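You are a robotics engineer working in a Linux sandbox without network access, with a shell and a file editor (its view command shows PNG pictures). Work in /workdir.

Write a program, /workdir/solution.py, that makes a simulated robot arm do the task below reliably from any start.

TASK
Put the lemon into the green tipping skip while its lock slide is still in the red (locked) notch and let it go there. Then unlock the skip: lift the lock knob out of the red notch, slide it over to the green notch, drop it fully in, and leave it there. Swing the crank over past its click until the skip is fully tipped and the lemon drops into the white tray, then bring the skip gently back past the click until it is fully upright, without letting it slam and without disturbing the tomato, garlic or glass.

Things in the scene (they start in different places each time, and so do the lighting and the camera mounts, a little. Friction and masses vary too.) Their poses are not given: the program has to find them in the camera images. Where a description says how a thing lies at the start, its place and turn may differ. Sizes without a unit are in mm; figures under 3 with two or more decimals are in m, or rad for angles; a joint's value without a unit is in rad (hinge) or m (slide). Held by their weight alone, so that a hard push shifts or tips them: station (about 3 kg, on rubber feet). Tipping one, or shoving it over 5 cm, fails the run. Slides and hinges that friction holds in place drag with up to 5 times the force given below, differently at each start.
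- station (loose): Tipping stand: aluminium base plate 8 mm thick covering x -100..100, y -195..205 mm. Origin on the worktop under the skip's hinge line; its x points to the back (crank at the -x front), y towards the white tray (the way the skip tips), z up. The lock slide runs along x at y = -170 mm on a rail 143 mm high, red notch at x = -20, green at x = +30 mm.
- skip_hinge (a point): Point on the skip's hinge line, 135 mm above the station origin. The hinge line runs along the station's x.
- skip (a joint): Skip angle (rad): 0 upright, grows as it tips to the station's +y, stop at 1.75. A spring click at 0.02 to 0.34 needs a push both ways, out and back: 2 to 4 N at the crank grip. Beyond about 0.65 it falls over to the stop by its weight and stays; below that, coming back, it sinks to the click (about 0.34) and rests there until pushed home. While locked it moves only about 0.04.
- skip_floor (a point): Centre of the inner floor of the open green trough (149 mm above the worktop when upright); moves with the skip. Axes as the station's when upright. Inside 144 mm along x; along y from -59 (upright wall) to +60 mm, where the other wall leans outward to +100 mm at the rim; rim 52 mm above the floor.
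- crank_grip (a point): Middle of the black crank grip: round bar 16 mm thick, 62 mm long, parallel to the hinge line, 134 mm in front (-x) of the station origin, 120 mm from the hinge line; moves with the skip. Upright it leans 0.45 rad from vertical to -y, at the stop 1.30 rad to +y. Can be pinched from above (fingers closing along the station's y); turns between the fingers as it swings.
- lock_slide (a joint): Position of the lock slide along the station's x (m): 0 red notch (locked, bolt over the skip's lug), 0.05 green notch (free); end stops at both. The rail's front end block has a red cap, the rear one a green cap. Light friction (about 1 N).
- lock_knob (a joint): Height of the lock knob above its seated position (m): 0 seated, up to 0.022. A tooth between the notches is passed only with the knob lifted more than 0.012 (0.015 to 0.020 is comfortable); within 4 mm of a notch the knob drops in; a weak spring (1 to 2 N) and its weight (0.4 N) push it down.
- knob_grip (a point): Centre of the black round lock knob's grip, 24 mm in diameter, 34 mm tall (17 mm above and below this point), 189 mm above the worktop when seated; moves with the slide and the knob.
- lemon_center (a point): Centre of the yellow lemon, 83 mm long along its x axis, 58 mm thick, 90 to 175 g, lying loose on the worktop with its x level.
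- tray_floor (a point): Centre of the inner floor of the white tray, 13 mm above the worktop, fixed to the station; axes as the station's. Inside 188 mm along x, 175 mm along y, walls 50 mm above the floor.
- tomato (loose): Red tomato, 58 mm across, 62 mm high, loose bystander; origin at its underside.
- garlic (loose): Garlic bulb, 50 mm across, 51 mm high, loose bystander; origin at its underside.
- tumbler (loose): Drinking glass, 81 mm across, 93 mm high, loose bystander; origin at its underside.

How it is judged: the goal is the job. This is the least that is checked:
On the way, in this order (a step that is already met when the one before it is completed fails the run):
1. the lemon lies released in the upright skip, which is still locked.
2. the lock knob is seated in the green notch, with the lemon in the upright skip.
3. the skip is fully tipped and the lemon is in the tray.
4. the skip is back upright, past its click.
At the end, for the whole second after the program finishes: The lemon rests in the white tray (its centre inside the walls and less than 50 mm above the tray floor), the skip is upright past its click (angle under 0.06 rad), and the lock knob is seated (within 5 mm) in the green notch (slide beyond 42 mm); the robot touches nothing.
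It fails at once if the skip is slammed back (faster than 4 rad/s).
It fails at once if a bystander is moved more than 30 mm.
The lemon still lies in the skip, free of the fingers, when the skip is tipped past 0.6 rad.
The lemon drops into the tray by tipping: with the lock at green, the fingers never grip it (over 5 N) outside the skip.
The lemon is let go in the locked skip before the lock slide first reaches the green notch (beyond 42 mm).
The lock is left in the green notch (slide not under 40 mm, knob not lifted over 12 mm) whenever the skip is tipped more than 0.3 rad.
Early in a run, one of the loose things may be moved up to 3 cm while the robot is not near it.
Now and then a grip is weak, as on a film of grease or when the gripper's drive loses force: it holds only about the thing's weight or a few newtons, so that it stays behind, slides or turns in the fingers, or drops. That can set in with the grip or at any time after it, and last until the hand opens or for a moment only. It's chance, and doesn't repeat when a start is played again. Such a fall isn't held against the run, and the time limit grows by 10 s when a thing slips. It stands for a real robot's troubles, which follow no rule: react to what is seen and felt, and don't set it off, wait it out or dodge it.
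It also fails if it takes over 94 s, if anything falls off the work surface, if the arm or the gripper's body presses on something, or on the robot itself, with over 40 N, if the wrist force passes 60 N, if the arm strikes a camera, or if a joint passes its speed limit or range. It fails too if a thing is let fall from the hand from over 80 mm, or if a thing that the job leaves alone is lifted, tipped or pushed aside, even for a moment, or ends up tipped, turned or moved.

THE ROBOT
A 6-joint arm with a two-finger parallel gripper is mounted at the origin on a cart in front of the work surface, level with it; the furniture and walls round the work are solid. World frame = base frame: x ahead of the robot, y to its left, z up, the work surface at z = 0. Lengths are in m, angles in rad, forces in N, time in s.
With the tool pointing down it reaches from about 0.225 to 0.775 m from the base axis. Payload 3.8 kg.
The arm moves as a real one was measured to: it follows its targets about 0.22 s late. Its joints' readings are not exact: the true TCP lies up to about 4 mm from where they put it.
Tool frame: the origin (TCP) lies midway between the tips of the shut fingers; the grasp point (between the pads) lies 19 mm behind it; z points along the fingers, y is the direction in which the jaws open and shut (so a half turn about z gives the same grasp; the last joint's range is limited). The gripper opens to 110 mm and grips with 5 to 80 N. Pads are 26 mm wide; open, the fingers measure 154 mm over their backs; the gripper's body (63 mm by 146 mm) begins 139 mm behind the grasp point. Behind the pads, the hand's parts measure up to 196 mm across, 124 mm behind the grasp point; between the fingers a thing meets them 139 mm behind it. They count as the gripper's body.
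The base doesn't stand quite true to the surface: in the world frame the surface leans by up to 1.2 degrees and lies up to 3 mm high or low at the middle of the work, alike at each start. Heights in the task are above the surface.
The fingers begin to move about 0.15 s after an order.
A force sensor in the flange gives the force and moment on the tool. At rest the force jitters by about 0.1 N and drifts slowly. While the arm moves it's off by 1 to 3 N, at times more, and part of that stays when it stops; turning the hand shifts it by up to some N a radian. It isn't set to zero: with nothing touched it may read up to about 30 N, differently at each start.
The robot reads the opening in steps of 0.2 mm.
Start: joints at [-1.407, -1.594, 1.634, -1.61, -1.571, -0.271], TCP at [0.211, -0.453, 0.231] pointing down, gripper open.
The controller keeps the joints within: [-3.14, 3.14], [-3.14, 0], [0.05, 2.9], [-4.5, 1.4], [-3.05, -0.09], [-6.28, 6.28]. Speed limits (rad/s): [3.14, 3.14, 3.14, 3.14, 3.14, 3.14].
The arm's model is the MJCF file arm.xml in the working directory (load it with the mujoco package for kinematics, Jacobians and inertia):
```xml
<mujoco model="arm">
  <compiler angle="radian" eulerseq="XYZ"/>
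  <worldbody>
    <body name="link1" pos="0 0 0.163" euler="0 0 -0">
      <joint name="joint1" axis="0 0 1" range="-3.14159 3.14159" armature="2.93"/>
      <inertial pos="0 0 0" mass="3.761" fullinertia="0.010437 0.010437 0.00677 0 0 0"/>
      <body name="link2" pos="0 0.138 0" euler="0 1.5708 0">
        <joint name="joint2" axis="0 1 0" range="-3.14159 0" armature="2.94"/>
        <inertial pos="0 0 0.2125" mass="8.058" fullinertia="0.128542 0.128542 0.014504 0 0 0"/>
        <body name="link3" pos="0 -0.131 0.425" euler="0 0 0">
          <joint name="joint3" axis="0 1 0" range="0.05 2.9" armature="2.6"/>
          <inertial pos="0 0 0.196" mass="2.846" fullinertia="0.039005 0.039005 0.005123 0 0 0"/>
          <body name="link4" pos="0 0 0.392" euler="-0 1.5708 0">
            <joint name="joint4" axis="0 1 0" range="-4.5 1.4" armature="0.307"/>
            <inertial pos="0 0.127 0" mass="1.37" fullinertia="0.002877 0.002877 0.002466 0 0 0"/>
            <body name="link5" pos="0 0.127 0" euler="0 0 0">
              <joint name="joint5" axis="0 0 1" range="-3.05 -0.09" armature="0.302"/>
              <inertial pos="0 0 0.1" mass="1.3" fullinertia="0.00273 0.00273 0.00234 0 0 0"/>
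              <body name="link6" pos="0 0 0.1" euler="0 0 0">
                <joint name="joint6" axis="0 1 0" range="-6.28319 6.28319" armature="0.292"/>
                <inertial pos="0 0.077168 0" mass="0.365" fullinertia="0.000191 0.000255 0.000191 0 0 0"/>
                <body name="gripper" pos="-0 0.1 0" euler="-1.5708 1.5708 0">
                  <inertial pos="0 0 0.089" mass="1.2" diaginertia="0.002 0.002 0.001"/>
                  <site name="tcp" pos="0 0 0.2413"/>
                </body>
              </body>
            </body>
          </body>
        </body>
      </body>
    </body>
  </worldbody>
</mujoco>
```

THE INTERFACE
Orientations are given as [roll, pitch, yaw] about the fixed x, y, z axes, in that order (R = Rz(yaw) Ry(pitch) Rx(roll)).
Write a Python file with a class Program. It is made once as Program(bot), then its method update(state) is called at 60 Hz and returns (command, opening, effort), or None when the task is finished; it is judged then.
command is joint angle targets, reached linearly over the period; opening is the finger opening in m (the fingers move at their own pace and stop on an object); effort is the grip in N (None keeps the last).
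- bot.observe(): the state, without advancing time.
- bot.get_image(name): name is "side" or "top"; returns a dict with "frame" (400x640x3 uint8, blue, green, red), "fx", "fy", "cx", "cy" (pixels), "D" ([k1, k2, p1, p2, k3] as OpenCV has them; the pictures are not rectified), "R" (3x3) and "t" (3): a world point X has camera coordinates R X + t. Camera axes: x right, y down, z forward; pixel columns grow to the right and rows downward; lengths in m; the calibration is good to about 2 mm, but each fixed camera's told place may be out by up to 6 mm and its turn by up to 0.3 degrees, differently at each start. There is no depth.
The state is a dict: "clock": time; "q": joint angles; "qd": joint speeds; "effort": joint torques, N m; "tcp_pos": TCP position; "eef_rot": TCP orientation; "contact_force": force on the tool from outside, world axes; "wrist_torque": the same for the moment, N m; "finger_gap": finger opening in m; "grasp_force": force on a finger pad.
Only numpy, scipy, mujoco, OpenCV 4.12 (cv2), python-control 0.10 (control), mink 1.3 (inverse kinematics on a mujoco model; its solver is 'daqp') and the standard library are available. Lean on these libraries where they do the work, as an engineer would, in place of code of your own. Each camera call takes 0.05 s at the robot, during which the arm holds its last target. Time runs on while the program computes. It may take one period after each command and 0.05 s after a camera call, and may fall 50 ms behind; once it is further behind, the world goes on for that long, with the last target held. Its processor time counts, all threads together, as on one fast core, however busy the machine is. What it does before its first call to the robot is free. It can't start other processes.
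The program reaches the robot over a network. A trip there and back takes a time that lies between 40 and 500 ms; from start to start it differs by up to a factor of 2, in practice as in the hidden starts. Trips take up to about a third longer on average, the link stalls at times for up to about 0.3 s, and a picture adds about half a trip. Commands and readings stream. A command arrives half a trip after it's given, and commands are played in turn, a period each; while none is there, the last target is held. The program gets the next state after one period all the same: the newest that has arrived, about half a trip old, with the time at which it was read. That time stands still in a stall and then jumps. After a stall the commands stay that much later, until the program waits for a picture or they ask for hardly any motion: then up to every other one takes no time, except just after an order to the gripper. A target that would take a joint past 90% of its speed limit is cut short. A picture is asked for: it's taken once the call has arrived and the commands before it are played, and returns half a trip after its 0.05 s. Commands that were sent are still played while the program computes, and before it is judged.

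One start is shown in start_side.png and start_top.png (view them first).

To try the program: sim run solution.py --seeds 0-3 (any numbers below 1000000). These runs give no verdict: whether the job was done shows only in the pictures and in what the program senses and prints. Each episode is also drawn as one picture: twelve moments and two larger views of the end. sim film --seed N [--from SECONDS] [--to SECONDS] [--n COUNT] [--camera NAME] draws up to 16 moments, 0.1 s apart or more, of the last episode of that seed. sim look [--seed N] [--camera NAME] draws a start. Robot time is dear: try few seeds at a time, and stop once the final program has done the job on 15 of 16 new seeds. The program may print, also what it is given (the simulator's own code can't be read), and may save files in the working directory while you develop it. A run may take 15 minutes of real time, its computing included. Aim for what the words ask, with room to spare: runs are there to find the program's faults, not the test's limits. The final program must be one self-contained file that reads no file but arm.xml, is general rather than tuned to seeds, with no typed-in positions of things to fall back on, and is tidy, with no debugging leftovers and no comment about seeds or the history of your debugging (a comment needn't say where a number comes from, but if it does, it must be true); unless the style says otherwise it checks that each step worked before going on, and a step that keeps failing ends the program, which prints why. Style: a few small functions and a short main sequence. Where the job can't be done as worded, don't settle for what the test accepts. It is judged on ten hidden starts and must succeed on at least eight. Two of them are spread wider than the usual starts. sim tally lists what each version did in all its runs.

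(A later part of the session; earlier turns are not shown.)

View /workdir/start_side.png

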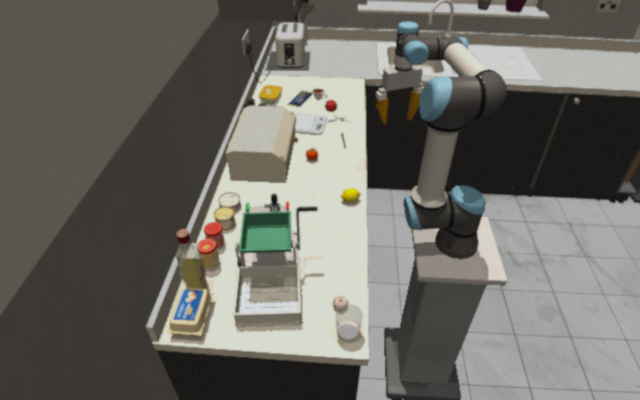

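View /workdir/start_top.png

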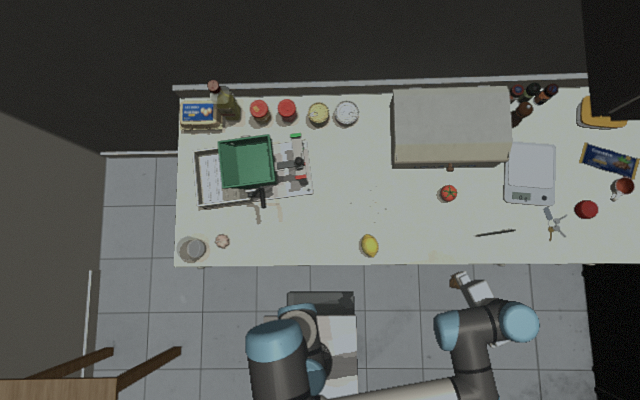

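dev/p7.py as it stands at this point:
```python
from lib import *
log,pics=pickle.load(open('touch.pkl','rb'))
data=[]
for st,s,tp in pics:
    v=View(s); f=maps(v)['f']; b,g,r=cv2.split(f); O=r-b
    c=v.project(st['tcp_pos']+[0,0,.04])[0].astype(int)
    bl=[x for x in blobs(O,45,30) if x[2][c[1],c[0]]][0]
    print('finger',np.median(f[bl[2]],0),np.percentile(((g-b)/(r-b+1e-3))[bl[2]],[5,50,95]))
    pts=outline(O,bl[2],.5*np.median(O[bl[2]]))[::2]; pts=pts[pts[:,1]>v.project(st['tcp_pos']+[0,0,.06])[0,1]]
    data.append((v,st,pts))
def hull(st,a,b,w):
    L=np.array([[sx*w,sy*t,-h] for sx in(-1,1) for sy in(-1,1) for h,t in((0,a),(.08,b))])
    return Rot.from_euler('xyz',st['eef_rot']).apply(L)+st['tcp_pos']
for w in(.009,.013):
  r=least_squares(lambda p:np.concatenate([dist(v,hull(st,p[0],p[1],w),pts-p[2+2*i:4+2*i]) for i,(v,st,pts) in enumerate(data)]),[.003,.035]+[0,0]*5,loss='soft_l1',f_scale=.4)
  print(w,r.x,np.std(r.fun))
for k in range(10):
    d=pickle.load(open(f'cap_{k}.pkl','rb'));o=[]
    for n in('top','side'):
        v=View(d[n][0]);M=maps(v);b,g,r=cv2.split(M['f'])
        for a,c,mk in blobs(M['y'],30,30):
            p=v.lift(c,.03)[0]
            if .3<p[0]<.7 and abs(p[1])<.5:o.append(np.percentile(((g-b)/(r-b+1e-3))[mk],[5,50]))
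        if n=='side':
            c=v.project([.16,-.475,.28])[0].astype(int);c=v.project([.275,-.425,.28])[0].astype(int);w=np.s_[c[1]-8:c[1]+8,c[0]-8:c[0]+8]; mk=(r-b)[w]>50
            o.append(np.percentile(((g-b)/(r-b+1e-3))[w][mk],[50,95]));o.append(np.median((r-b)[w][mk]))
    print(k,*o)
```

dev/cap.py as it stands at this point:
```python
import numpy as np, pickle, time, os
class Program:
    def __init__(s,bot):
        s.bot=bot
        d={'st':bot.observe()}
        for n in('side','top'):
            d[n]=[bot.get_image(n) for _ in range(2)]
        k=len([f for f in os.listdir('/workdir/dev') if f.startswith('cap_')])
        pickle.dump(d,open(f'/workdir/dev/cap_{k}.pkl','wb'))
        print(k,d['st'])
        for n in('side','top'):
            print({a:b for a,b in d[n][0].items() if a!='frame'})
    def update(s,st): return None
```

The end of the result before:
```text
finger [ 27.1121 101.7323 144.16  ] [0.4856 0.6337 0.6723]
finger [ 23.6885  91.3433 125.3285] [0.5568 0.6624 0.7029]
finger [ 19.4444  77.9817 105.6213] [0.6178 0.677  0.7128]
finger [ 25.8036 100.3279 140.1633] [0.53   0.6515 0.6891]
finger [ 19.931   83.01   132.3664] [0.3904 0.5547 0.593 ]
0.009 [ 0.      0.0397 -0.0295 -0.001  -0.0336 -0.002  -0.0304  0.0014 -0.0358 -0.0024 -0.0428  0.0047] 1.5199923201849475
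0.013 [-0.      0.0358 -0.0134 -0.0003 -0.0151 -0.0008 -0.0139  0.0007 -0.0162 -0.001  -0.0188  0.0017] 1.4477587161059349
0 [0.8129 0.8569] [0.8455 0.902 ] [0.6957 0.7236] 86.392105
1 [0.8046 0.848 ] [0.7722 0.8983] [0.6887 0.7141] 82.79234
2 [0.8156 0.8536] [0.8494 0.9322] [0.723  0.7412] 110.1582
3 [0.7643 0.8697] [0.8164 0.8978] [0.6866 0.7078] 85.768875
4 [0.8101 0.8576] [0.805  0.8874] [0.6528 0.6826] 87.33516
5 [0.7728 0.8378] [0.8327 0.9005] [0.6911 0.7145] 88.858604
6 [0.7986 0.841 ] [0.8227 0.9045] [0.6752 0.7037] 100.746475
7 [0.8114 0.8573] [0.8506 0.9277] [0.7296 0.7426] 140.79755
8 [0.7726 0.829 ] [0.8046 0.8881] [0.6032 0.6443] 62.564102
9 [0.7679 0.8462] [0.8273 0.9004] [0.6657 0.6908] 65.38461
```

```bash
cd /workdir/dev; sed -i "s/\[.003,.035\]+\[0,0\]\*5,loss='soft_l1',f_scale=.4/[.003,.035]+[-1.5,.1]*5,loss='soft_l1',f_scale=.4,x_scale='jac'/; s/for w in(.009,.013)/for w in(.005,.009,.013)/" p7.py; python p7.py | sed -n 6,8p
```

```text
0.005 [ 0.0045  0.0381 -1.635  -1.7224 -1.7873 -1.6961 -2.0441 -1.6324 -1.8068 -1.1446 -2.1643  0.5201] 0.19259975872642965
0.009 [ 0.0045  0.038  -1.614  -2.2544 -1.773  -2.3751 -1.8678 -2.3185 -1.7878 -1.9932 -2.0065 -0.576 ] 0.19225805820478933
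0.013 [ 0.0045  0.0379 -1.5929 -2.788  -1.7586 -3.0564 -1.6909 -3.0068 -1.7687 -2.8449 -1.8481 -1.6765] 0.19193201307916813
```

```bash
cd /workdir; cat > solution.py <<'E'
"""Put the lemon in the skip, unlock the skip, tip the lemon into the tray, right the skip.

Positions are in the worktop's frame (z = 0 on the surface) unless marked as the station's.
A station pose is (x, y, yaw). Steps are generators that yield once per control period.
"""
from collections import deque

import cv2
import mink
import mujoco
import numpy as np
from scipy.optimize import least_squares
from scipy.spatial import ConvexHull
from scipy.spatial.transform import Rotation

RATE = 60
TRIES = 4
UP = np.array([0.0, 0.0, 1.0])

# The worktop in the robot's base frame, measured by touch.
WORKTOP_ROT = Rotation.from_rotvec([0.0126, -0.0163, 0.0])
WORKTOP_POS = np.array([0.0, 0.0, -0.0029])

# The hand. Its position is that of the grasp point.
TIP = 0.019
SHUT_FINGERS = np.array([[x, side * half, TIP - back] for x in (-0.009, 0.009) for side in (-1, 1)
                         for back, half in ((0.0, 0.0045), (0.08, 0.038))])
REACH = 0.775
TRAVEL_Z = 0.31
LOOK_POS = np.array([0.33, -0.47, TRAVEL_Z])  # hides nothing; the side camera sees the fingers

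# The station, in its own frame. FLOOR's y, TRAY's y and the caps are measured from pictures.
HINGE = np.array([0.0, 0.0, 0.135])
FLOOR = np.array([0.0, -0.026, 0.149])
SKIP = FLOOR + [[x, y, z] for x in (-0.076, 0.076)
                for y, z in ((-0.063, -0.004), (0.061, -0.004), (0.104, 0.051), (-0.063, 0.052))]
TRAY = np.array([[x, y, z] for x in (-0.094, 0.094) for y in (0.026, 0.201) for z in (0.013, 0.063)])
GREEN_CAP = np.array([0.074, -0.170, 0.150])
RED_CAP = np.array([-0.067, -0.170, 0.150])
KNOB = np.array([-0.020, -0.170, 0.189])
KNOB_WIDTH, KNOB_LIFT, SLIDE = 0.024, 0.0175, 0.050
CRANK_X, CRANK_RADIUS, CRANK_LEAN, CRANK_WIDTH = -0.136, 0.120, -0.45, 0.016
CLICK, STOP = 0.34, 1.75

LEMON_RADIUS, LEMON_HALF_LENGTH, TOMATO_RADIUS = 0.029, 0.0415, 0.030


class Failed(Exception):
    """The job cannot go on."""


# ---------------------------------------------------------------- geometry

def on_station(station, points):
    return Rotation.from_euler("z", station[2]).apply(points) + [station[0], station[1], 0.0]


def in_station(station, points):
    return Rotation.from_euler("z", -station[2]).apply(points - np.r_[station[:2], 0.0])


def skip_corners(station, angle=0.0):
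    return on_station(station, HINGE + Rotation.from_euler("x", -angle).apply(SKIP - HINGE))


def pointing_down(jaw_yaw):
    """Hand orientation whose jaws open along the given heading."""
    return Rotation.from_euler("xz", [np.pi, jaw_yaw + np.pi / 2])


def crank_pose(station, angle):
    """Hand pose on the crank grip. The hand leans with the crank, so that the pads push it round."""
    lean = CRANK_LEAN + angle
    grip = HINGE + [CRANK_X, CRANK_RADIUS * np.sin(lean), CRANK_RADIUS * np.cos(lean)]
    turn = Rotation.from_euler("xz", [-0.55 * lean, station[2]])
    return on_station(station, grip), turn * pointing_down(np.pi / 2)


def station_obstacles(station):
    """The station's raised parts as rows of (x, y, z, radius)."""
    rows = [[x, KNOB[1], z, 0.022] for x in np.linspace(-0.06, 0.07, 5) for z in (0.03, 0.09, 0.14)]
    rows += [[*KNOB, 0.022]] + [[x, -0.052, 0.243, 0.012] for x in (-0.105, -0.135, -0.165)]
    rows += [[*corner, 0.01] for corner in SKIP]
    rim = TRAY[[1, 3, 7, 5, 1]]
    rows += [[*p, 0.004] for a, b in zip(rim, rim[1:]) for p in np.linspace(a, b, 10)]
    rows = np.array(rows)
    return np.c_[on_station(station, rows[:, :3]), rows[:, 3]]


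def clearance(pos, rot, opening, obstacles):
    """Least sideways distance from the hand, coming in along its fingers, to the obstacles."""
    x, y, z = rot.inv().apply(obstacles[:, :3] - pos).T
    radius = obstacles[:, 3]
    back = TIP - z + 0.5 * radius
    half_x = np.interp(back, [0.05, 0.14], [0.013, 0.032])
    half_y = opening / 2 + np.interp(back, [0.0, 0.09], [0.005, 0.043])
    distance = np.hypot(np.maximum(abs(x) - half_x, 0), np.maximum(abs(y) - half_y, 0)) - radius
    return distance[back > 0].min(initial=1.0)


def plan_grasp(centre, heading, obstacles):
    """Grasp across the lemon, turned or shifted as far as the things beside it require."""
    # Far out the hand leans towards the robot, away from whatever stands behind the lemon.
    lean = Rotation.from_euler("y", -np.interp(centre[0], [0.51, 0.57], [0.0, 0.2]))
    options = []
    for turn in np.linspace(-0.6, 0.6, 13):
        rot = lean * pointing_down(heading + np.pi / 2 + turn)
        width = 2 * np.hypot(LEMON_RADIUS * np.cos(turn), LEMON_HALF_LENGTH * np.sin(turn))
        for play in (0.014, 0.011, 0.008):
            for shift in (0.0, -0.003, 0.003):
                pos = centre + 0.004 * UP + rot.apply([0.0, shift, 0.0])
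                room = min(clearance(pos, rot, width + 2 * play, obstacles), 0.02)
                score = room + 0.6 * play - 0.7 * abs(shift) - 0.025 * turn ** 2
                options.append((score, room, pos, rot, width + 2 * play))
    _, room, *grasp = max(options, key=lambda option: option[0])
    if room < 0.002:
        raise Failed("there is no room for the fingers beside the lemon")
    return grasp


# ---------------------------------------------------------------- vision

class View:
    """One picture, with its camera model and white-balanced colour maps."""

    def __init__(self, image, shift):
        self.K = np.array([[image["fx"], 0, image["cx"] + shift[0]],
                           [0, image["fy"], image["cy"] + shift[1]], [0, 0, 1]])
        self.D = image["D"]
        self.R = image["R"] @ WORKTOP_ROT.as_matrix()
        self.t = image["R"] @ WORKTOP_POS + image["t"]
        frame = image["frame"].astype(np.float32)
        work = np.mgrid[0.3:0.7:12j, -0.4:0.4:20j, 0:0:1j].reshape(3, -1).T
        u, v = self.project(work).astype(int).T
        white = np.median(frame[v.clip(0, frame.shape[0] - 1), u.clip(0, frame.shape[1] - 1)], axis=0)
        b, g, r = cv2.split(frame * (170 / white))
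        hue = (g - b) / np.maximum(r - b, 1)
        self.green = np.minimum(g - r, 3 * (g - b))
        self.yellow = (np.minimum(r, g) - b) * (hue > 0.76)
        self.orange = (r - b) * (hue > 0.3)
        self.red = (r - g) * (hue < 0.4)
        self.light = np.maximum(np.maximum(r, g), b)

    def project(self, points):
        points = np.asarray(points, float).reshape(-1, 3)
        return cv2.projectPoints(points, cv2.Rodrigues(self.R)[0], self.t, self.K, self.D)[0][:, 0]

    def lift(self, pixels, z):
        """Where the rays through the pixels meet the level z."""
        flat = cv2.undistortPoints(np.asarray(pixels, float).reshape(-1, 1, 2), self.K, self.D)[:, 0]
        rays, eye = np.c_[flat, np.ones(len(flat))] @ self.R, -self.R.T @ self.t
        return eye + rays * (z - eye[2]) / rays[:, 2:]

    def silhouette(self, points):
        mask = np.zeros(self.light.shape, np.uint8)
        hull = cv2.convexHull(np.round(16 * self.project(points)).astype(np.int32))
        return cv2.fillConvexPoly(mask, hull, 1, shift=4) > 0

    def around(self, centre, half):
        return self.silhouette(centre + half * np.mgrid[-1:1:2j, -1:1:2j, -1:1:2j].reshape(3, -1).T)

    def outside(self, points, pixels):
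        """How far each pixel lies outside the silhouette of the points' convex hull."""
        edges = ConvexHull(self.project(points)).equations
        return (pixels @ edges[:, :2].T + edges[:, 2]).max(axis=1)


def blobs(mask, least):
    """Connected patches as arrays of (column, row), the largest first."""
    count, labels, stats, _ = cv2.connectedComponentsWithStats(mask.astype(np.uint8))
    found = []
    for label in range(1, count):
        u, v, width, height, area = stats[label]
        if area >= least:
            found.append(np.argwhere(labels[v:v + height, u:u + width] == label)[:, ::-1] + [u, v])
    return sorted(found, key=len, reverse=True)


def outline(colour, blob, zoom=4):
    """Sub-pixel contour of a patch, where its colour falls to about half."""
    u, v = blob.T
    near = np.zeros(colour.shape, np.uint8)
    near[v, u] = 1
    corner = np.maximum(blob.min(axis=0) - 3, 0)
    patch = (colour * cv2.dilate(near, np.ones((3, 3))))[corner[1]:v.max() + 4, corner[0]:u.max() + 4]
    inside = cv2.resize(patch, None, fx=zoom, fy=zoom) > 0.45 * np.median(colour[v, u])
    contours, _ = cv2.findContours(inside.astype(np.uint8), cv2.RETR_EXTERNAL, cv2.CHAIN_APPROX_NONE)
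    return (max(contours, key=len)[::zoom, 0] + 0.5) / zoom - 0.5 + corner


def fit(residuals, guess, scale):
    """Robust fit of pixel residuals; returns the parameters and the median miss."""
    for loss in ("soft_l1", "cauchy"):
        result = least_squares(residuals, guess, loss=loss, f_scale=0.4, x_scale=scale, max_nfev=20)
        guess = result.x
    return result.x, np.median(abs(result.fun))


def skip_blob(view):
    found = blobs(view.green > 14, 500)
    if not found:
        raise Failed("the skip is not in sight")
    return found[0]


def guess_station(top):
    """Rough pose from the green skip and the green cap beside it."""
    middle = SKIP.mean(axis=0)
    skip = top.lift(skip_blob(top).mean(axis=0), 0.19)[0]
    span = GREEN_CAP - middle
    for blob in blobs(top.green > 25, 12)[1:]:
        seen = top.lift(blob.mean(axis=0), GREEN_CAP[2])[0] - skip
        if abs(np.hypot(*seen[:2]) - np.hypot(*span[:2])) < 0.025:
            yaw = np.angle(complex(*seen[:2]) / complex(*span[:2]))
            return np.r_[(skip - on_station((0, 0, yaw), middle))[:2], yaw]
    raise Failed("the lock's green cap is not in sight")


def fit_station(view, guess):
    """Pose that lays the upright skip's silhouette on its outline in the picture."""
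    edge = outline(view.green, skip_blob(view))
    found, miss = fit(lambda p: view.outside(skip_corners(p), edge) - p[3], [*guess, 0.0],
                      [0.003, 0.003, 0.03, 1.0])
    if miss > 0.7:
        raise Failed("the green patch does not fit an upright skip")
    return found[:3]


def finger_shift(side, pos, rot):
    """Pixel shift from where the shut fingers should show to where they do."""
    wedge = pos + rot.apply(SHUT_FINGERS)
    found = blobs((side.orange > 35) & side.around(pos + 0.02 * UP, 0.06), 60)
    if not found:
        return np.zeros(2)
    edge = outline(side.orange, found[0])
    edge = edge[edge[:, 1] > side.project(pos + 0.04 * UP)[0, 1]]
    shift, miss = fit(lambda p: side.outside(wedge, edge - p), [0.01, 0.01], [1.0, 1.0])
    return shift if miss < 0.5 and np.linalg.norm(shift) < 7 else np.zeros(2)


def in_reach(view, mask, least, z):
    """Patches on the worktop within the arm's reach, as points at height z."""
    patches = [view.lift(blob, z) for blob in blobs(mask, least)]
    return [p for p in patches if p[:, 0].mean() > 0.2 and np.hypot(*p.mean(axis=0)[:2]) < REACH + 0.03]


def find_lemon(top, station):
    """Centre and heading of the lemon, on the worktop or in the tray."""
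    for z in (LEMON_RADIUS, LEMON_RADIUS + TRAY[0, 2]):
        found = in_reach(top, top.yellow > 25, 90, z)
        if not found:
            raise Failed("the lemon is not in sight within reach")
        centre = found[0].mean(axis=0)
        local = in_station(station, centre)
        if (local < TRAY[0]).any(where=[True, True, False]) or (local > TRAY[-1]).any():
            break
    long_axis = np.linalg.eigh(np.cov(found[0][:, :2].T))[1][:, 1]
    return centre, np.arctan2(long_axis[1], long_axis[0])


def find_tomatoes(top):
    """Round red things as rows of (x, y, z, radius)."""
    red = cv2.morphologyEx((top.red > 30).astype(np.uint8), cv2.MORPH_CLOSE, np.ones((5, 5)))
    rows = [[*p.mean(axis=0), TOMATO_RADIUS] for p in in_reach(top, red, 90, TOMATO_RADIUS)]
    return np.reshape(rows, (-1, 4))


def has_moved(before, now, colour, centre):
    """Whether the colour shows near the place where it did not before; hiding it changes nothing."""
    old, new = getattr(before, colour), getattr(now, colour)
    spread = (new > 45) & (cv2.dilate(old, np.ones((2, 2))) < 18) & now.around(centre, 0.05)
    return bool(blobs(spread, 12))


def shows_lemon(view, corners):
    return bool(blobs((view.yellow > 25) & view.silhouette(corners), 25))


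def skip_angle(side, station):
    """Angle at which the skip's silhouette overlaps the green patch best."""
    green = (side.green > 14) & side.around(on_station(station, HINGE), 0.13)
    angles = np.linspace(0.0, STOP, 36)
    masks = (side.silhouette(skip_corners(station, angle)) for angle in angles)
    overlap = [np.count_nonzero(m & green) / np.count_nonzero(m | green) for m in masks]
    return angles[np.argmax(overlap)]


def knob_slide(side, station):
    """Slide position at which the knob's silhouette is darkest."""
    ring = [[0.010 * np.cos(a), 0.010 * np.sin(a), z] for a in np.arange(8) * np.pi / 4 for z in (-0.008, 0.015)]
    slides = np.linspace(-0.006, SLIDE + 0.006, 32)
    light = [side.light[side.silhouette(on_station(station, KNOB + [s, 0, 0] + ring))].mean() for s in slides]
    return slides[np.argmin(light)]


class Scene:
    """The cameras, corrected to agree with the arm, and the station's pose."""

    def __init__(self, bot):
        self.bot = bot
        self.shift = {"side": np.zeros(2), "top": np.zeros(2)}
        self.station = self.seen_from_side = None

    def view(self, name):
        return View(self.bot.get_image(name), self.shift[name])

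    def survey(self, hand_pos, hand_rot):
        """Align the side camera on the fingers and the top one on the skip; return both views."""
        images = {name: self.bot.get_image(name) for name in self.shift}
        self.shift["side"] = finger_shift(View(images["side"], np.zeros(2)), hand_pos, hand_rot)
        side, top = View(images["side"], self.shift["side"]), View(images["top"], np.zeros(2))
        from_top = fit_station(top, guess_station(top))
        self.seen_from_side = fit_station(side, from_top)
        self.station = from_top + [0.85, 0.6, 0.25] * (self.seen_from_side - from_top)
        told, true = top.project([on_station(pose, FLOOR) for pose in (from_top, self.station)])
        self.shift["top"] = true - told
        return side, View(images["top"], self.shift["top"])

    def track(self, side):
        """Follow the station if it has been shifted since it was last seen."""
        seen = fit_station(side, self.seen_from_side)
        change = seen - self.seen_from_side
        if np.hypot(*change[:2]) > 0.004 or abs(change[2]) > 0.03:
            self.station, self.seen_from_side = self.station + change, seen


# ---------------------------------------------------------------- arm

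class Arm:
    """Cartesian targets for the hand, and what it feels."""

    def __init__(self):
        self.ik = mink.Configuration(mujoco.MjModel.from_xml_path("arm.xml"))
        self.task = mink.FrameTask("tcp", "site", position_cost=1.0, orientation_cost=1.0)
        self.forces = deque(maxlen=5)
        self.state = self.pos = self.rot = None
        self.opening, self.effort = 0.0, 10.0

    def sense(self, state):
        first, self.state = self.state is None, state
        self.forces.append(state["contact_force"])
        if first:
            self.ik.update(state["q"])
            self.pos, self.rot = self.measured()

    def command(self):
        tcp = WORKTOP_POS + WORKTOP_ROT.apply(self.pos + self.rot.apply(TIP * UP))
        rot = mink.SO3.from_matrix((WORKTOP_ROT * self.rot).as_matrix())
        self.task.set_target(mink.SE3.from_rotation_and_translation(rot, tcp))
        for _ in range(2):
            self.ik.integrate_inplace(mink.solve_ik(self.ik, [self.task], 1.0, "daqp", damping=1e-8), 1.0)
        return self.ik.q, self.opening, self.effort

    def measured(self):
        rot = WORKTOP_ROT.inv() * Rotation.from_euler("xyz", self.state["eef_rot"])
        return WORKTOP_ROT.inv().apply(self.state["tcp_pos"] - WORKTOP_POS) - rot.apply(TIP * UP), rot

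    @property
    def gap(self):
        return self.state["finger_gap"]

    @property
    def force(self):
        return np.mean(self.forces, axis=0)

    def guard(self, limit):
        """A test of whether the force has changed by more than the limit from now."""
        rest = self.force
        return lambda: np.linalg.norm(self.force - rest) > limit

    def nearest(self, rot):
        """Of the two orientations that give the same grasp, the one nearer the present."""
        return min((rot, rot * Rotation.from_euler("z", np.pi)), key=lambda r: (r * self.rot.inv()).magnitude())

    def wait(self, seconds):
        end = self.state["clock"] + seconds
        while self.state["clock"] < end:
            yield

    def settle(self, stop=None):
        """Wait until the arm has caught up; False if the stop test fires first."""
        end = self.state["clock"] + 1.5
        while self.state["clock"] < end:
            if stop and stop():
                return False
            if abs(self.state["q"] - self.ik.q).max() < 0.001 and abs(self.state["qd"]).max() < 0.01:
                break
            yield
        return True

    def follow(self, path, seconds, stop=None):
        """Run smoothly along path(0..1). With a stop test: False, and back off, if it fires."""
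        steps = max(int(seconds * RATE), 2)
        ease = min(0.5, 0.5 / seconds)
        share = (np.arange(steps) + 0.5) / steps
        speed = np.sin(np.pi / 2 * np.minimum(np.minimum(share, 1 - share) / ease, 1)) ** 2
        for s in np.cumsum(speed) / speed.sum():
            if stop and stop():
                break
            self.pos, self.rot = path(s)
            yield
        else:
            if not stop or (yield from self.settle(stop)):
                return True
        yield from self.move(*self.measured())
        yield from self.settle()
        return False

    def move(self, pos, rot=None, speed=0.35, stop=None):
        """Move in a straight line at up to about the given speed."""
        start, start_rot = self.pos, self.rot
        turn = np.zeros(3) if rot is None else (self.nearest(rot) * start_rot.inv()).as_rotvec()
        cruise = max(np.linalg.norm(pos - start) / speed, np.linalg.norm(turn) / 1.4)
        seconds = max(cruise + min(cruise, 0.5), np.sqrt(4 * np.linalg.norm(pos - start)), 0.15)
        return (yield from self.follow(
            lambda s: (start + s * (pos - start), Rotation.from_rotvec(s * turn) * start_rot), seconds, stop))

    def travel(self, pos, rot):
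        """Rise clear of everything, then cross to above the place."""
        if self.pos[2] < TRAVEL_Z - 0.005:
            yield from self.move(np.r_[self.pos[:2], TRAVEL_Z])
        yield from self.move(np.r_[pos[:2], TRAVEL_Z], rot)

    def fingers(self, opening, effort, speed=0.08):
        """Move the fingers gently, and wait until they arrive or stall."""
        self.effort = effort
        steps = int(abs(opening - self.gap) / speed * RATE) + 2
        for self.opening in np.linspace(self.gap, opening, steps):
            yield
        since, gap = self.state["clock"] + 0.2, self.gap
        while abs(self.gap - opening) > 0.001 and self.state["clock"] < since + 0.35:
            if abs(self.gap - gap) > 0.0003:
                since, gap = max(since, self.state["clock"]), self.gap
            yield


# ---------------------------------------------------------------- steps

def survey(arm, scene):
    arm.opening = 0.0
    yield from arm.travel(LOOK_POS, pointing_down(0.0))
    yield from arm.settle()
    return scene.survey(*arm.measured())


def reach_lemon(arm, scene):
    """Find the lemon and hover over it, looking again if it or a neighbour has moved meanwhile."""
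    for _ in range(TRIES):
        before = yield from survey(arm, scene)
        centre, heading = find_lemon(before[1], scene.station)
        tomatoes = find_tomatoes(before[1])
        pos, rot, opening = plan_grasp(centre, heading, np.r_[station_obstacles(scene.station), tomatoes])
        back = rot.apply(-UP)
        arm.opening = opening
        yield from arm.travel(pos + back * (TRAVEL_Z - pos[2]) / back[2], rot)
        yield from arm.move(pos + 0.12 * back)
        yield from arm.settle()
        watched = [("yellow", centre)] + [("red", t[:3]) for t in tomatoes if np.linalg.norm(t[:3] - centre) < 0.16]
        now = scene.view("side"), scene.view("top")
        if not any(has_moved(old, new, *thing) for old, new in zip(before, now) for thing in watched):
            return pos, back, opening
        print("something moved; looking again")
    raise Failed("the lemon does not lie still")


def load_lemon(arm, scene):
    """Pick the lemon up and let it go just above the skip's floor."""
    pos, back, opening = yield from reach_lemon(arm, scene)

    def holding():
        return 0.048 < arm.gap < 0.075

    yield from arm.move(pos + 0.055 * back, speed=0.2)
    if (yield from arm.move(pos, speed=0.05, stop=arm.guard(8))):
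        yield from arm.fingers(0.04, 25)
    if holding() and arm.opening < opening:
        yield from arm.move(pos + 0.03 * back, speed=0.08)
        yield from arm.settle()
    if not (holding() and arm.opening < opening):
        yield from arm.fingers(opening, 25)
        yield from arm.move(pos + 0.12 * back)
        return False
    yield from arm.move(pos + back * (TRAVEL_Z - pos[2]) / back[2])

    # The hand has most room across the skip's diagonals.
    def drop():
        return on_station(scene.station, FLOOR + [0.0, 0.008, LEMON_RADIUS + 0.011])

    rot = min((arm.nearest(pointing_down(scene.station[2] + turn)) for turn in (np.pi / 4, -np.pi / 4)),
              key=lambda r: (r * arm.rot.inv()).magnitude())
    yield from arm.travel(drop(), rot)
    yield from arm.settle()
    scene.track(scene.view("side"))
    if holding():
        yield from arm.move(drop() + 0.07 * UP)
        yield from arm.move(drop() + 0.02 * UP, speed=0.12)
        yield from arm.move(drop(), speed=0.025, stop=arm.guard(7))
        yield from arm.fingers(arm.gap + 0.016, 25, speed=0.04)
        yield from arm.move(arm.pos + 0.06 * UP, speed=0.12)
    yield from arm.travel(on_station(scene.station, KNOB), pointing_down(scene.station[2] + np.pi / 2))
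    yield from arm.settle()
    return shows_lemon(scene.view("side"), skip_corners(scene.station))


def pinch(arm, width, effort):
    """Shut lightly on a fixed part; where one finger meets it first, move over by half the gap left."""
    yield from arm.settle()
    rest = arm.force
    yield from arm.fingers(width - 0.008, 5, speed=0.04)
    for _ in range(2):
        jaw = arm.rot.apply([0.0, 1.0, 0.0])
        push, spare = (arm.force - rest) @ jaw, arm.gap - width
        if spare < 0.0006 or abs(push) < 1.5:
            break
        yield from arm.move(arm.pos + np.sign(push) * jaw * spare / 2, speed=0.02)
        yield from arm.settle()
        yield from arm.wait(0.15)
    yield from arm.fingers(width - 0.012, effort)
    return abs(arm.gap - width) < 0.004


def unlock(arm, scene):
    """Lift the knob, slide it to the green notch and lower it in."""
    along = Rotation.from_euler("z", scene.station[2]).apply([1.0, 0.0, 0.0])
    slide = knob_slide(scene.view("side"), scene.station)
    slide = slide if slide > 0.006 else 0.0
    pos = on_station(scene.station, KNOB) + slide * along + 0.006 * UP
    arm.opening = 0.054
    yield from arm.move(pos + 0.045 * UP, pointing_down(scene.station[2] + np.pi / 2))
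    if (yield from arm.move(pos, speed=0.05, stop=arm.guard(8))) and (yield from pinch(arm, KNOB_WIDTH, 12)):
        scene.station = scene.station + np.r_[(arm.pos - pos)[:2], 0.0] * 0
        seated = arm.pos
        lifted = seated + KNOB_LIFT * UP
        if (yield from arm.move(lifted, speed=0.025, stop=arm.guard(9))):
            yield from arm.move(lifted + (SLIDE - 0.001 - slide) * along, speed=0.018, stop=arm.guard(8))
        yield from arm.move(np.r_[arm.pos[:2], seated[2] + 0.001], speed=0.02, stop=arm.guard(7))
        scene.felt = seated - pos
    yield from arm.fingers(0.054, 12)
    yield from arm.travel(on_station(scene.station, KNOB), None)
    yield from arm.settle()
    return knob_slide(scene.view("side"), scene.station) > SLIDE - 0.006


def swing(arm, station, start, end, speed, stop=None):
    flip = crank_pose(station, start)[1].inv() * arm.nearest(crank_pose(station, start)[1])

    def path(s):
        pos, rot = crank_pose(station, start + s * (end - start))
        return pos, rot * flip

    return (yield from arm.follow(path, abs(end - start) / speed + 0.5, stop))


def crank(arm, scene):
    station = scene.station + np.r_[scene.felt[:2], 0]
    pos, rot = crank_pose(station, 0.005)
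    back = rot.apply(-UP)
    arm.opening = 0.044
    yield from arm.travel(pos + 0.07 * back, rot)
    yield from arm.move(pos, speed=0.06, stop=arm.guard(8))
    yield from arm.fingers(0.006, 8, speed=0.04)
    ok = yield from swing(arm, station, 0.005, 1.72, 0.45, arm.guard(14))
    print("out", ok)
    if not ok:
        raise Failed("crank")
    yield from arm.fingers(0.034, 8, speed=0.04)
    yield from arm.wait(0.5)
    v = scene.view("side")
    print("angle", skip_angle(v, scene.station), shows_lemon(v, on_station(scene.station, TRAY)))
    scene.view("top")
    yield from swing(arm, station, 1.72, 1.745, 0.45)
    yield from arm.settle()
    yield from arm.fingers(0.006, 8, speed=0.04)
    yield from swing(arm, station, 1.745, 0.45, 0.5, arm.guard(14))
    yield from swing(arm, station, 0.45, 0.0, 0.22, arm.guard(14))
    yield from arm.fingers(0.044, 8, speed=0.04)
    yield from arm.move(arm.pos + 0.08 * back)
    yield from arm.settle()
    v = scene.view("side")
    scene.view("top")
    print("angle", skip_angle(v, scene.station), shows_lemon(v, on_station(scene.station, TRAY)), knob_slide(v, scene.station))
    return True


def insist(step, arm, scene, complaint):
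    for _ in range(TRIES):
        if (yield from step(arm, scene)):
            return
        print(f"{complaint}; trying again")
    raise Failed(complaint)


def job(arm, scene):
    yield from insist(load_lemon, arm, scene, "the lemon is not in the skip")
    yield from insist(unlock, arm, scene, "the knob is not in the green notch")
    yield from insist(crank, arm, scene, "the skip is not tipped")


class Program:
    def __init__(self, bot):
        self.arm = Arm()
        self.steps = job(self.arm, Scene(bot))

    def update(self, state):
        self.arm.sense(state)
        try:
            next(self.steps)
        except StopIteration:
            return None
        except Failed as reason:
            print(f"giving up: {reason}")
            return None
        return self.arm.command()
E
cat > dev/wrap.py <<'E'
import sys,pickle,os,numpy as np,traceback
src=open('/workdir/solution.py').read()
ns={'__name__':'sol'}; exec(compile(src,'solution.py','exec'),ns)
np.set_printoptions(precision=4,suppress=True,linewidth=200)
class Bot:
    def __init__(s,b,p): s.b=b;s.p=p
    def observe(s): return s.b.observe()
    def get_image(s,n):
        i=s.b.get_image(n); s.p.pics.append((n,s.p.P.arm.state,i)); return i
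class Program:
    def __init__(s,bot):
        s.pics=[];s.log=[];s.P=ns['Program'](Bot(bot,s)); s.calls=[]
        for name in ('finger_shift','fit_station','find_lemon','find_tomatoes','knob_slide','skip_angle','shows_lemon','has_moved'):
            def w(f,name):
                def g(*a,**k):
                    r=f(*a,**k); s.calls.append((s.P.arm.state['clock'],name,r)); return r
                return g
            if name in ns: ns[name]=w(getattr(ns[name],'f',ns[name]),name)
    def update(s,st):
        try: r=s.P.update(st)
        except Exception: traceback.print_exc(file=sys.stdout); r=None
        a=s.P.arm; s.log.append((st,a.pos.copy(),a.opening,a.effort))
        if r is None or st['clock']>92:
            k=len([f for f in os.listdir('/workdir/dev') if f.startswith('run_')])
            pickle.dump((s.log,s.pics,s.calls),open(f'/workdir/dev/run_{k}.pkl','wb')); print('saved',k)
            print('; '.join(f'{t:.1f} {n} {np.round(r[0],4) if isinstance(r,tuple) else np.round(r,4) if not isinstance(r,bool) else r}'.replace('\n','') for t,n,r in s.calls))
            return None
        return r
E
cat > dev/plot.py <<'E'
import sys,pickle,numpy as np
import matplotlib; matplotlib.use('Agg'); import matplotlib.pyplot as plt
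log,pics,calls=pickle.load(open(f'/workdir/dev/run_{sys.argv[1]}.pkl','rb'))
t=np.array([l[0]['clock'] for l in log]);f,a=plt.subplots(4,1,figsize=(19,12),sharex=True)
F=np.array([l[0]['contact_force'] for l in log]);F-=F[0]
from scipy.ndimage import uniform_filter1d as u
a[0].plot(t,u(F,5,axis=0));a[0].legend('xyz')
a[1].plot(t,[l[0]['tcp_pos'] for l in log]);a[2].plot(t,[l[0]['finger_gap']*1e3 for l in log],t,[l[2]*1e3 for l in log]);a[3].plot(t,[l[0]['grasp_force'] for l in log],t,[l[3] for l in log])
for x in a:x.grid()
if len(sys.argv)>2:a[0].set_xlim(float(sys.argv[2]),float(sys.argv[3]))
plt.tight_layout();plt.savefig('/workdir/dev/v.png')
E
cat > dev/off.py <<'E'
import sys;sys.path.insert(0,'/workdir')
from solution import *
import pickle,time
np.set_printoptions(precision=4,suppress=True,linewidth=200)
for k in range(10):
    d=pickle.load(open(f'/workdir/dev/cap_{k}.pkl','rb'));t=time.time()
    top,side=View(d['top'][0],[0,0]),View(d['side'][0],[0,0])
    g=guess_station(top);a=fit_station(top,g);b=fit_station(side,a);c,h=find_lemon(top,a);T=find_tomatoes(top)
    ob=np.r_[station_obstacles(a),T];p,r,o=plan_grasp(c,h,ob)
    print(k,g-a,a-b,c,round(h,2),T[:,:2],'op %.3f room %.3f'%(o,clearance(p,r,o,ob)),'%.3f'%knob_slide(side,b),skip_angle(side,b),'%.2f'%(time.time()-t))
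E
python dev/off.py
```

```text
0 [-0.0009  0.0096 -0.006 ] [ 0.0109 -0.0121 -0.0143] [ 0.508  -0.2777  0.029 ] 1.39 [[ 0.5721 -0.4202]] op 0.086 room 0.089 -0.004 0.0 0.06
1 [-0.0042  0.0095 -0.0093] [-0.001   0.0117 -0.0078] [ 0.5478 -0.2476  0.029 ] 3.03 [[ 0.567  -0.5193]] op 0.086 room 0.038 0.000 0.0 0.05
2 [-0.003   0.0105  0.0014] [-0.0004 -0.0121 -0.0113] [ 0.4238 -0.1688  0.029 ] -2.78 [[ 0.5456 -0.4334]] op 0.086 room 0.044 -0.004 0.0 0.05
3 [-0.0056  0.0107  0.0023] [ 0.0015 -0.0019  0.0069] [ 0.5523 -0.2762  0.029 ] 2.85 [[ 0.5652 -0.5109]] op 0.086 room 0.026 -0.002 0.0 0.05
Traceback (most recent call last):
  File "/workdir/dev/off.py", line 8, in <module>
    g=guess_station(top);a=fit_station(top,g);b=fit_station(side,a);c,h=find_lemon(top,a);T=find_tomatoes(top)
                                                ~~~~~~~~~~~^^^^^^^^
  File "/workdir/solution.py", line 225, in fit_station
    raise Failed("the green patch does not fit an upright skip")
solution.Failed: the green patch does not fit an upright skip
```

```bash
cd /workdir; cat > dev/o2.py <<'E'
import sys;sys.path.insert(0,'/workdir')
from solution import *
import pickle
T=[]
for k in (4,8,3,1):
    d=pickle.load(open(f'/workdir/dev/cap_{k}.pkl','rb'));v=View(d['side'][0],[0,0]);b=skip_blob(v);e=outline(v.green,b);c=b.mean(0).astype(int)-40
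    w=np.s_[c[1]:c[1]+80,c[0]:c[0]+80]
    a=cv2.resize(np.vstack([d['side'][0]['frame'][w],cv2.cvtColor(np.clip(v.green[w]*4+40,0,255).astype(np.uint8),8)]),None,fx=6,fy=6)
    for q in e: cv2.circle(a,tuple(((q-c+.5)*6).astype(int)),1,(0,0,255),-1)
    T.append(a)
cv2.imwrite('/workdir/dev/v.png',np.hstack(T))
E
python dev/o2.py
```

View /workdir/dev/v.png

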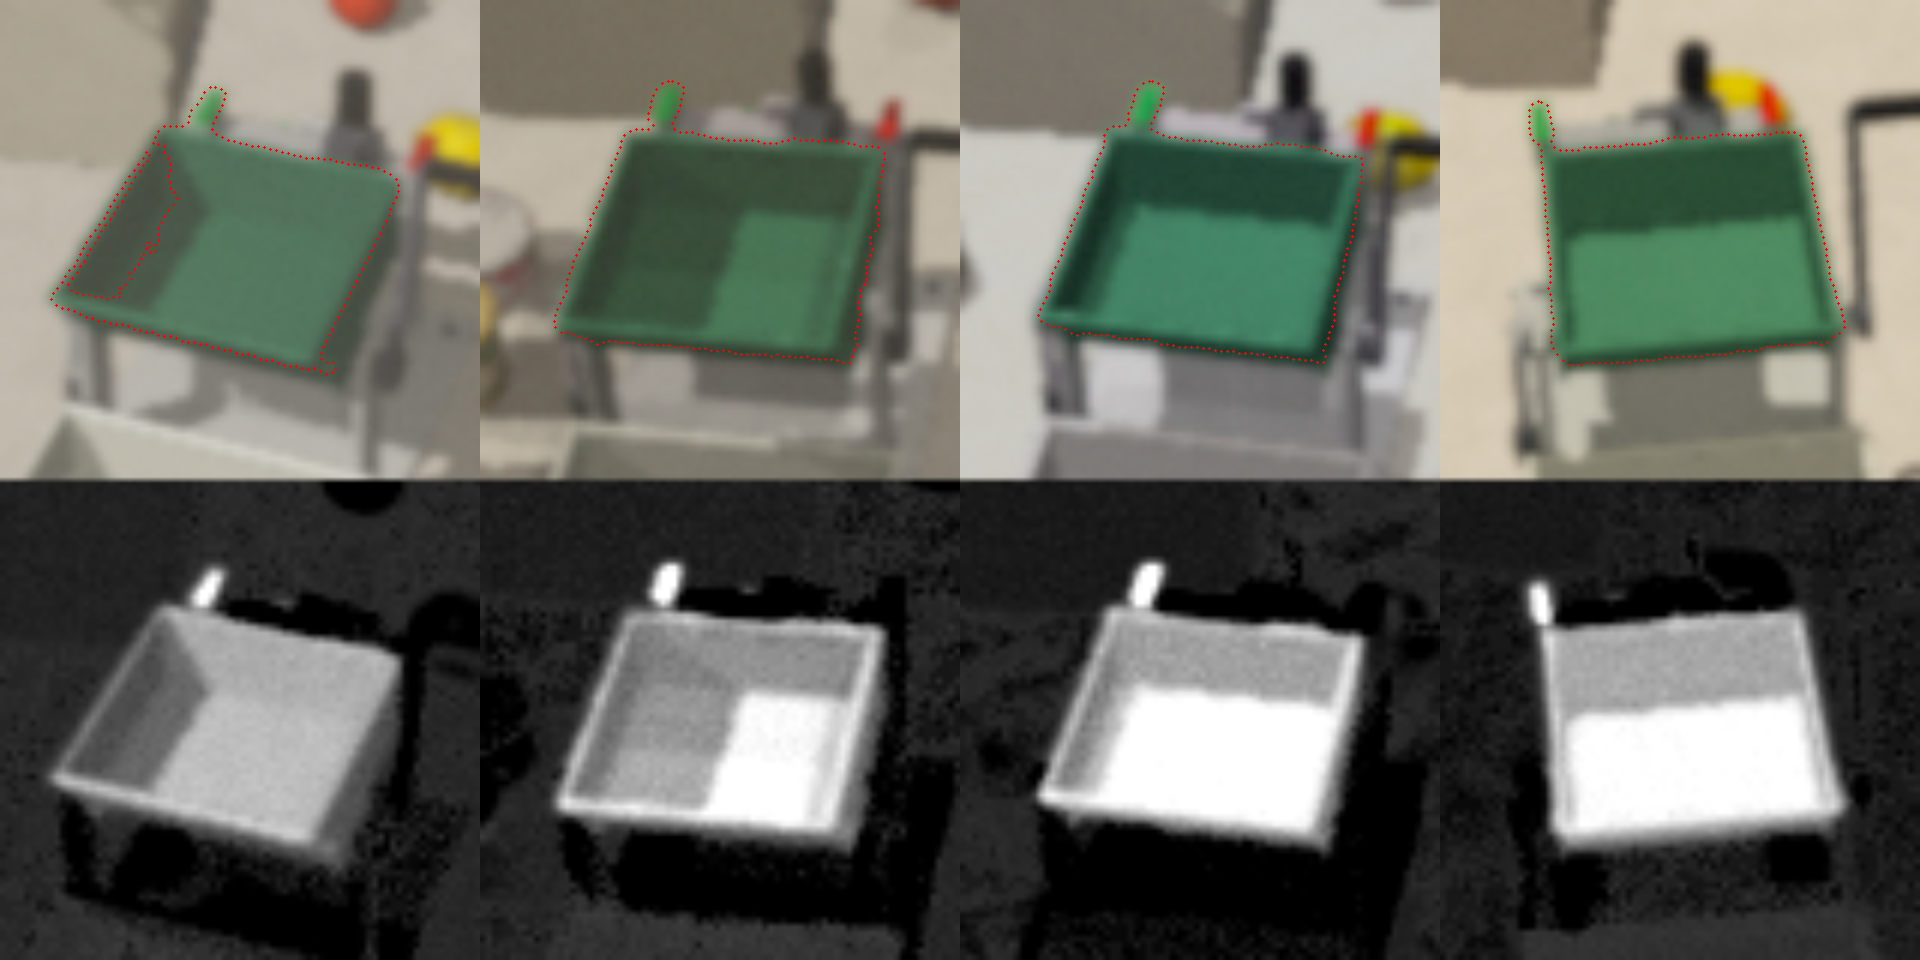

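```bash
cd /workdir; python - <<'E'
s=open('solution.py').read()
s=s.replace('def outline(colour, blob, zoom=4):\n    """Sub-pixel contour of a patch, where its colour falls to about half."""','def outline(colour, blob, share, zoom=4):\n    """Sub-pixel contour of a patch, where its colour falls to the given share."""')
s=s.replace('> 0.45 * np.median','> share * np.median').replace('outline(view.green, skip_blob(view))','outline(view.green, skip_blob(view), 0.27)').replace('outline(side.orange, found[0])','outline(side.orange, found[0], 0.5)')
s=s.replace('self.green = np.minimum(g - r, 3 * (g - b))','self.green = cv2.GaussianBlur(np.minimum(g - r, 3 * (g - b)), (3, 3), 0.6)').replace('green > 14','green > 11')
open('solution.py','w').write(s)
E
sed -i 's/^for k in range(10)/import solution\n_f=solution.fit\ndef ff(*a):\n    r=_f(*a);print("miss %.2f"%r[1],end=" ");return r\nsolution.fit=ff\nfor k in range(10)/' dev/off.py; python dev/off.py
```

```text
miss 0.19 miss 0.21 0 [-0.      0.0094 -0.0075] [ 0.0104 -0.0125 -0.0091] [ 0.508  -0.2777  0.029 ] 1.39 [[ 0.5721 -0.4202]] op 0.086 room 0.089 -0.002 0.0 0.10
miss 0.13 miss 0.22 1 [-0.0032  0.0098 -0.0149] [-0.0013  0.0109 -0.0074] [ 0.5478 -0.2476  0.029 ] 3.03 [[ 0.567  -0.5193]] op 0.086 room 0.039 0.000 0.0 0.07
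miss 0.11 miss 0.19 2 [-0.0012  0.0103 -0.0058] [-0.0011 -0.0128 -0.0074] [ 0.4238 -0.1688  0.029 ] -2.78 [[ 0.5456 -0.4334]] op 0.086 room 0.044 -0.004 0.0 0.06
miss 0.10 miss 0.30 3 [-0.0039  0.0104 -0.0015] [ 0.0009 -0.0021  0.0063] [ 0.5523 -0.2762  0.029 ] 2.85 [[ 0.5652 -0.5109]] op 0.086 room 0.026 -0.002 0.0 0.07
miss 0.17 miss 0.26 4 [ 0.0008  0.0096 -0.0153] [-0.0185  0.0037 -0.0034] [ 0.4443 -0.3126  0.029 ] 2.71 [[ 0.5345 -0.5053]] op 0.086 room 0.053 -0.002 0.0 0.06
miss 0.26 miss 0.20 5 [-0.0038  0.0108  0.0008] [-0.0026  0.0123 -0.0004] [ 0.5302 -0.2347  0.029 ] -2.9 [[ 0.5697 -0.5127]] op 0.086 room 0.118 -0.002 0.0 0.07
miss 0.18 miss 0.18 6 [-0.0013  0.0092 -0.0032] [-0.009  -0.0003  0.0083] [ 0.4953 -0.3335  0.029 ] 2.95 [[ 0.569  -0.4636]] op 0.086 room 0.069 -0.002 0.0 0.07
miss 0.30 miss 0.16 7 [ 0.0007  0.009  -0.0152] [ 0.0028 -0.0011 -0.0221] [ 0.5709 -0.3768  0.029 ] -2.9 [[ 0.546  -0.4778]] op 0.086 room 0.020 -0.002 0.0 0.05
miss 0.19 miss 0.23 8 [-0.0015  0.0101 -0.0127] [-0.0029 -0.0038  0.017 ] [ 0.4189 -0.3079  0.029 ] 2.53 [[ 0.574  -0.4565]] op 0.086 room 0.131 0.000 0.0 0.06
miss 0.12 miss 0.28 9 [-0.0027  0.0104 -0.004 ] [-0.0073  0.0028  0.0002] [ 0.4389 -0.319   0.029 ] 2.73 [[ 0.5876 -0.4335]] op 0.086 room 0.107 -0.004 0.0 0.06
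```

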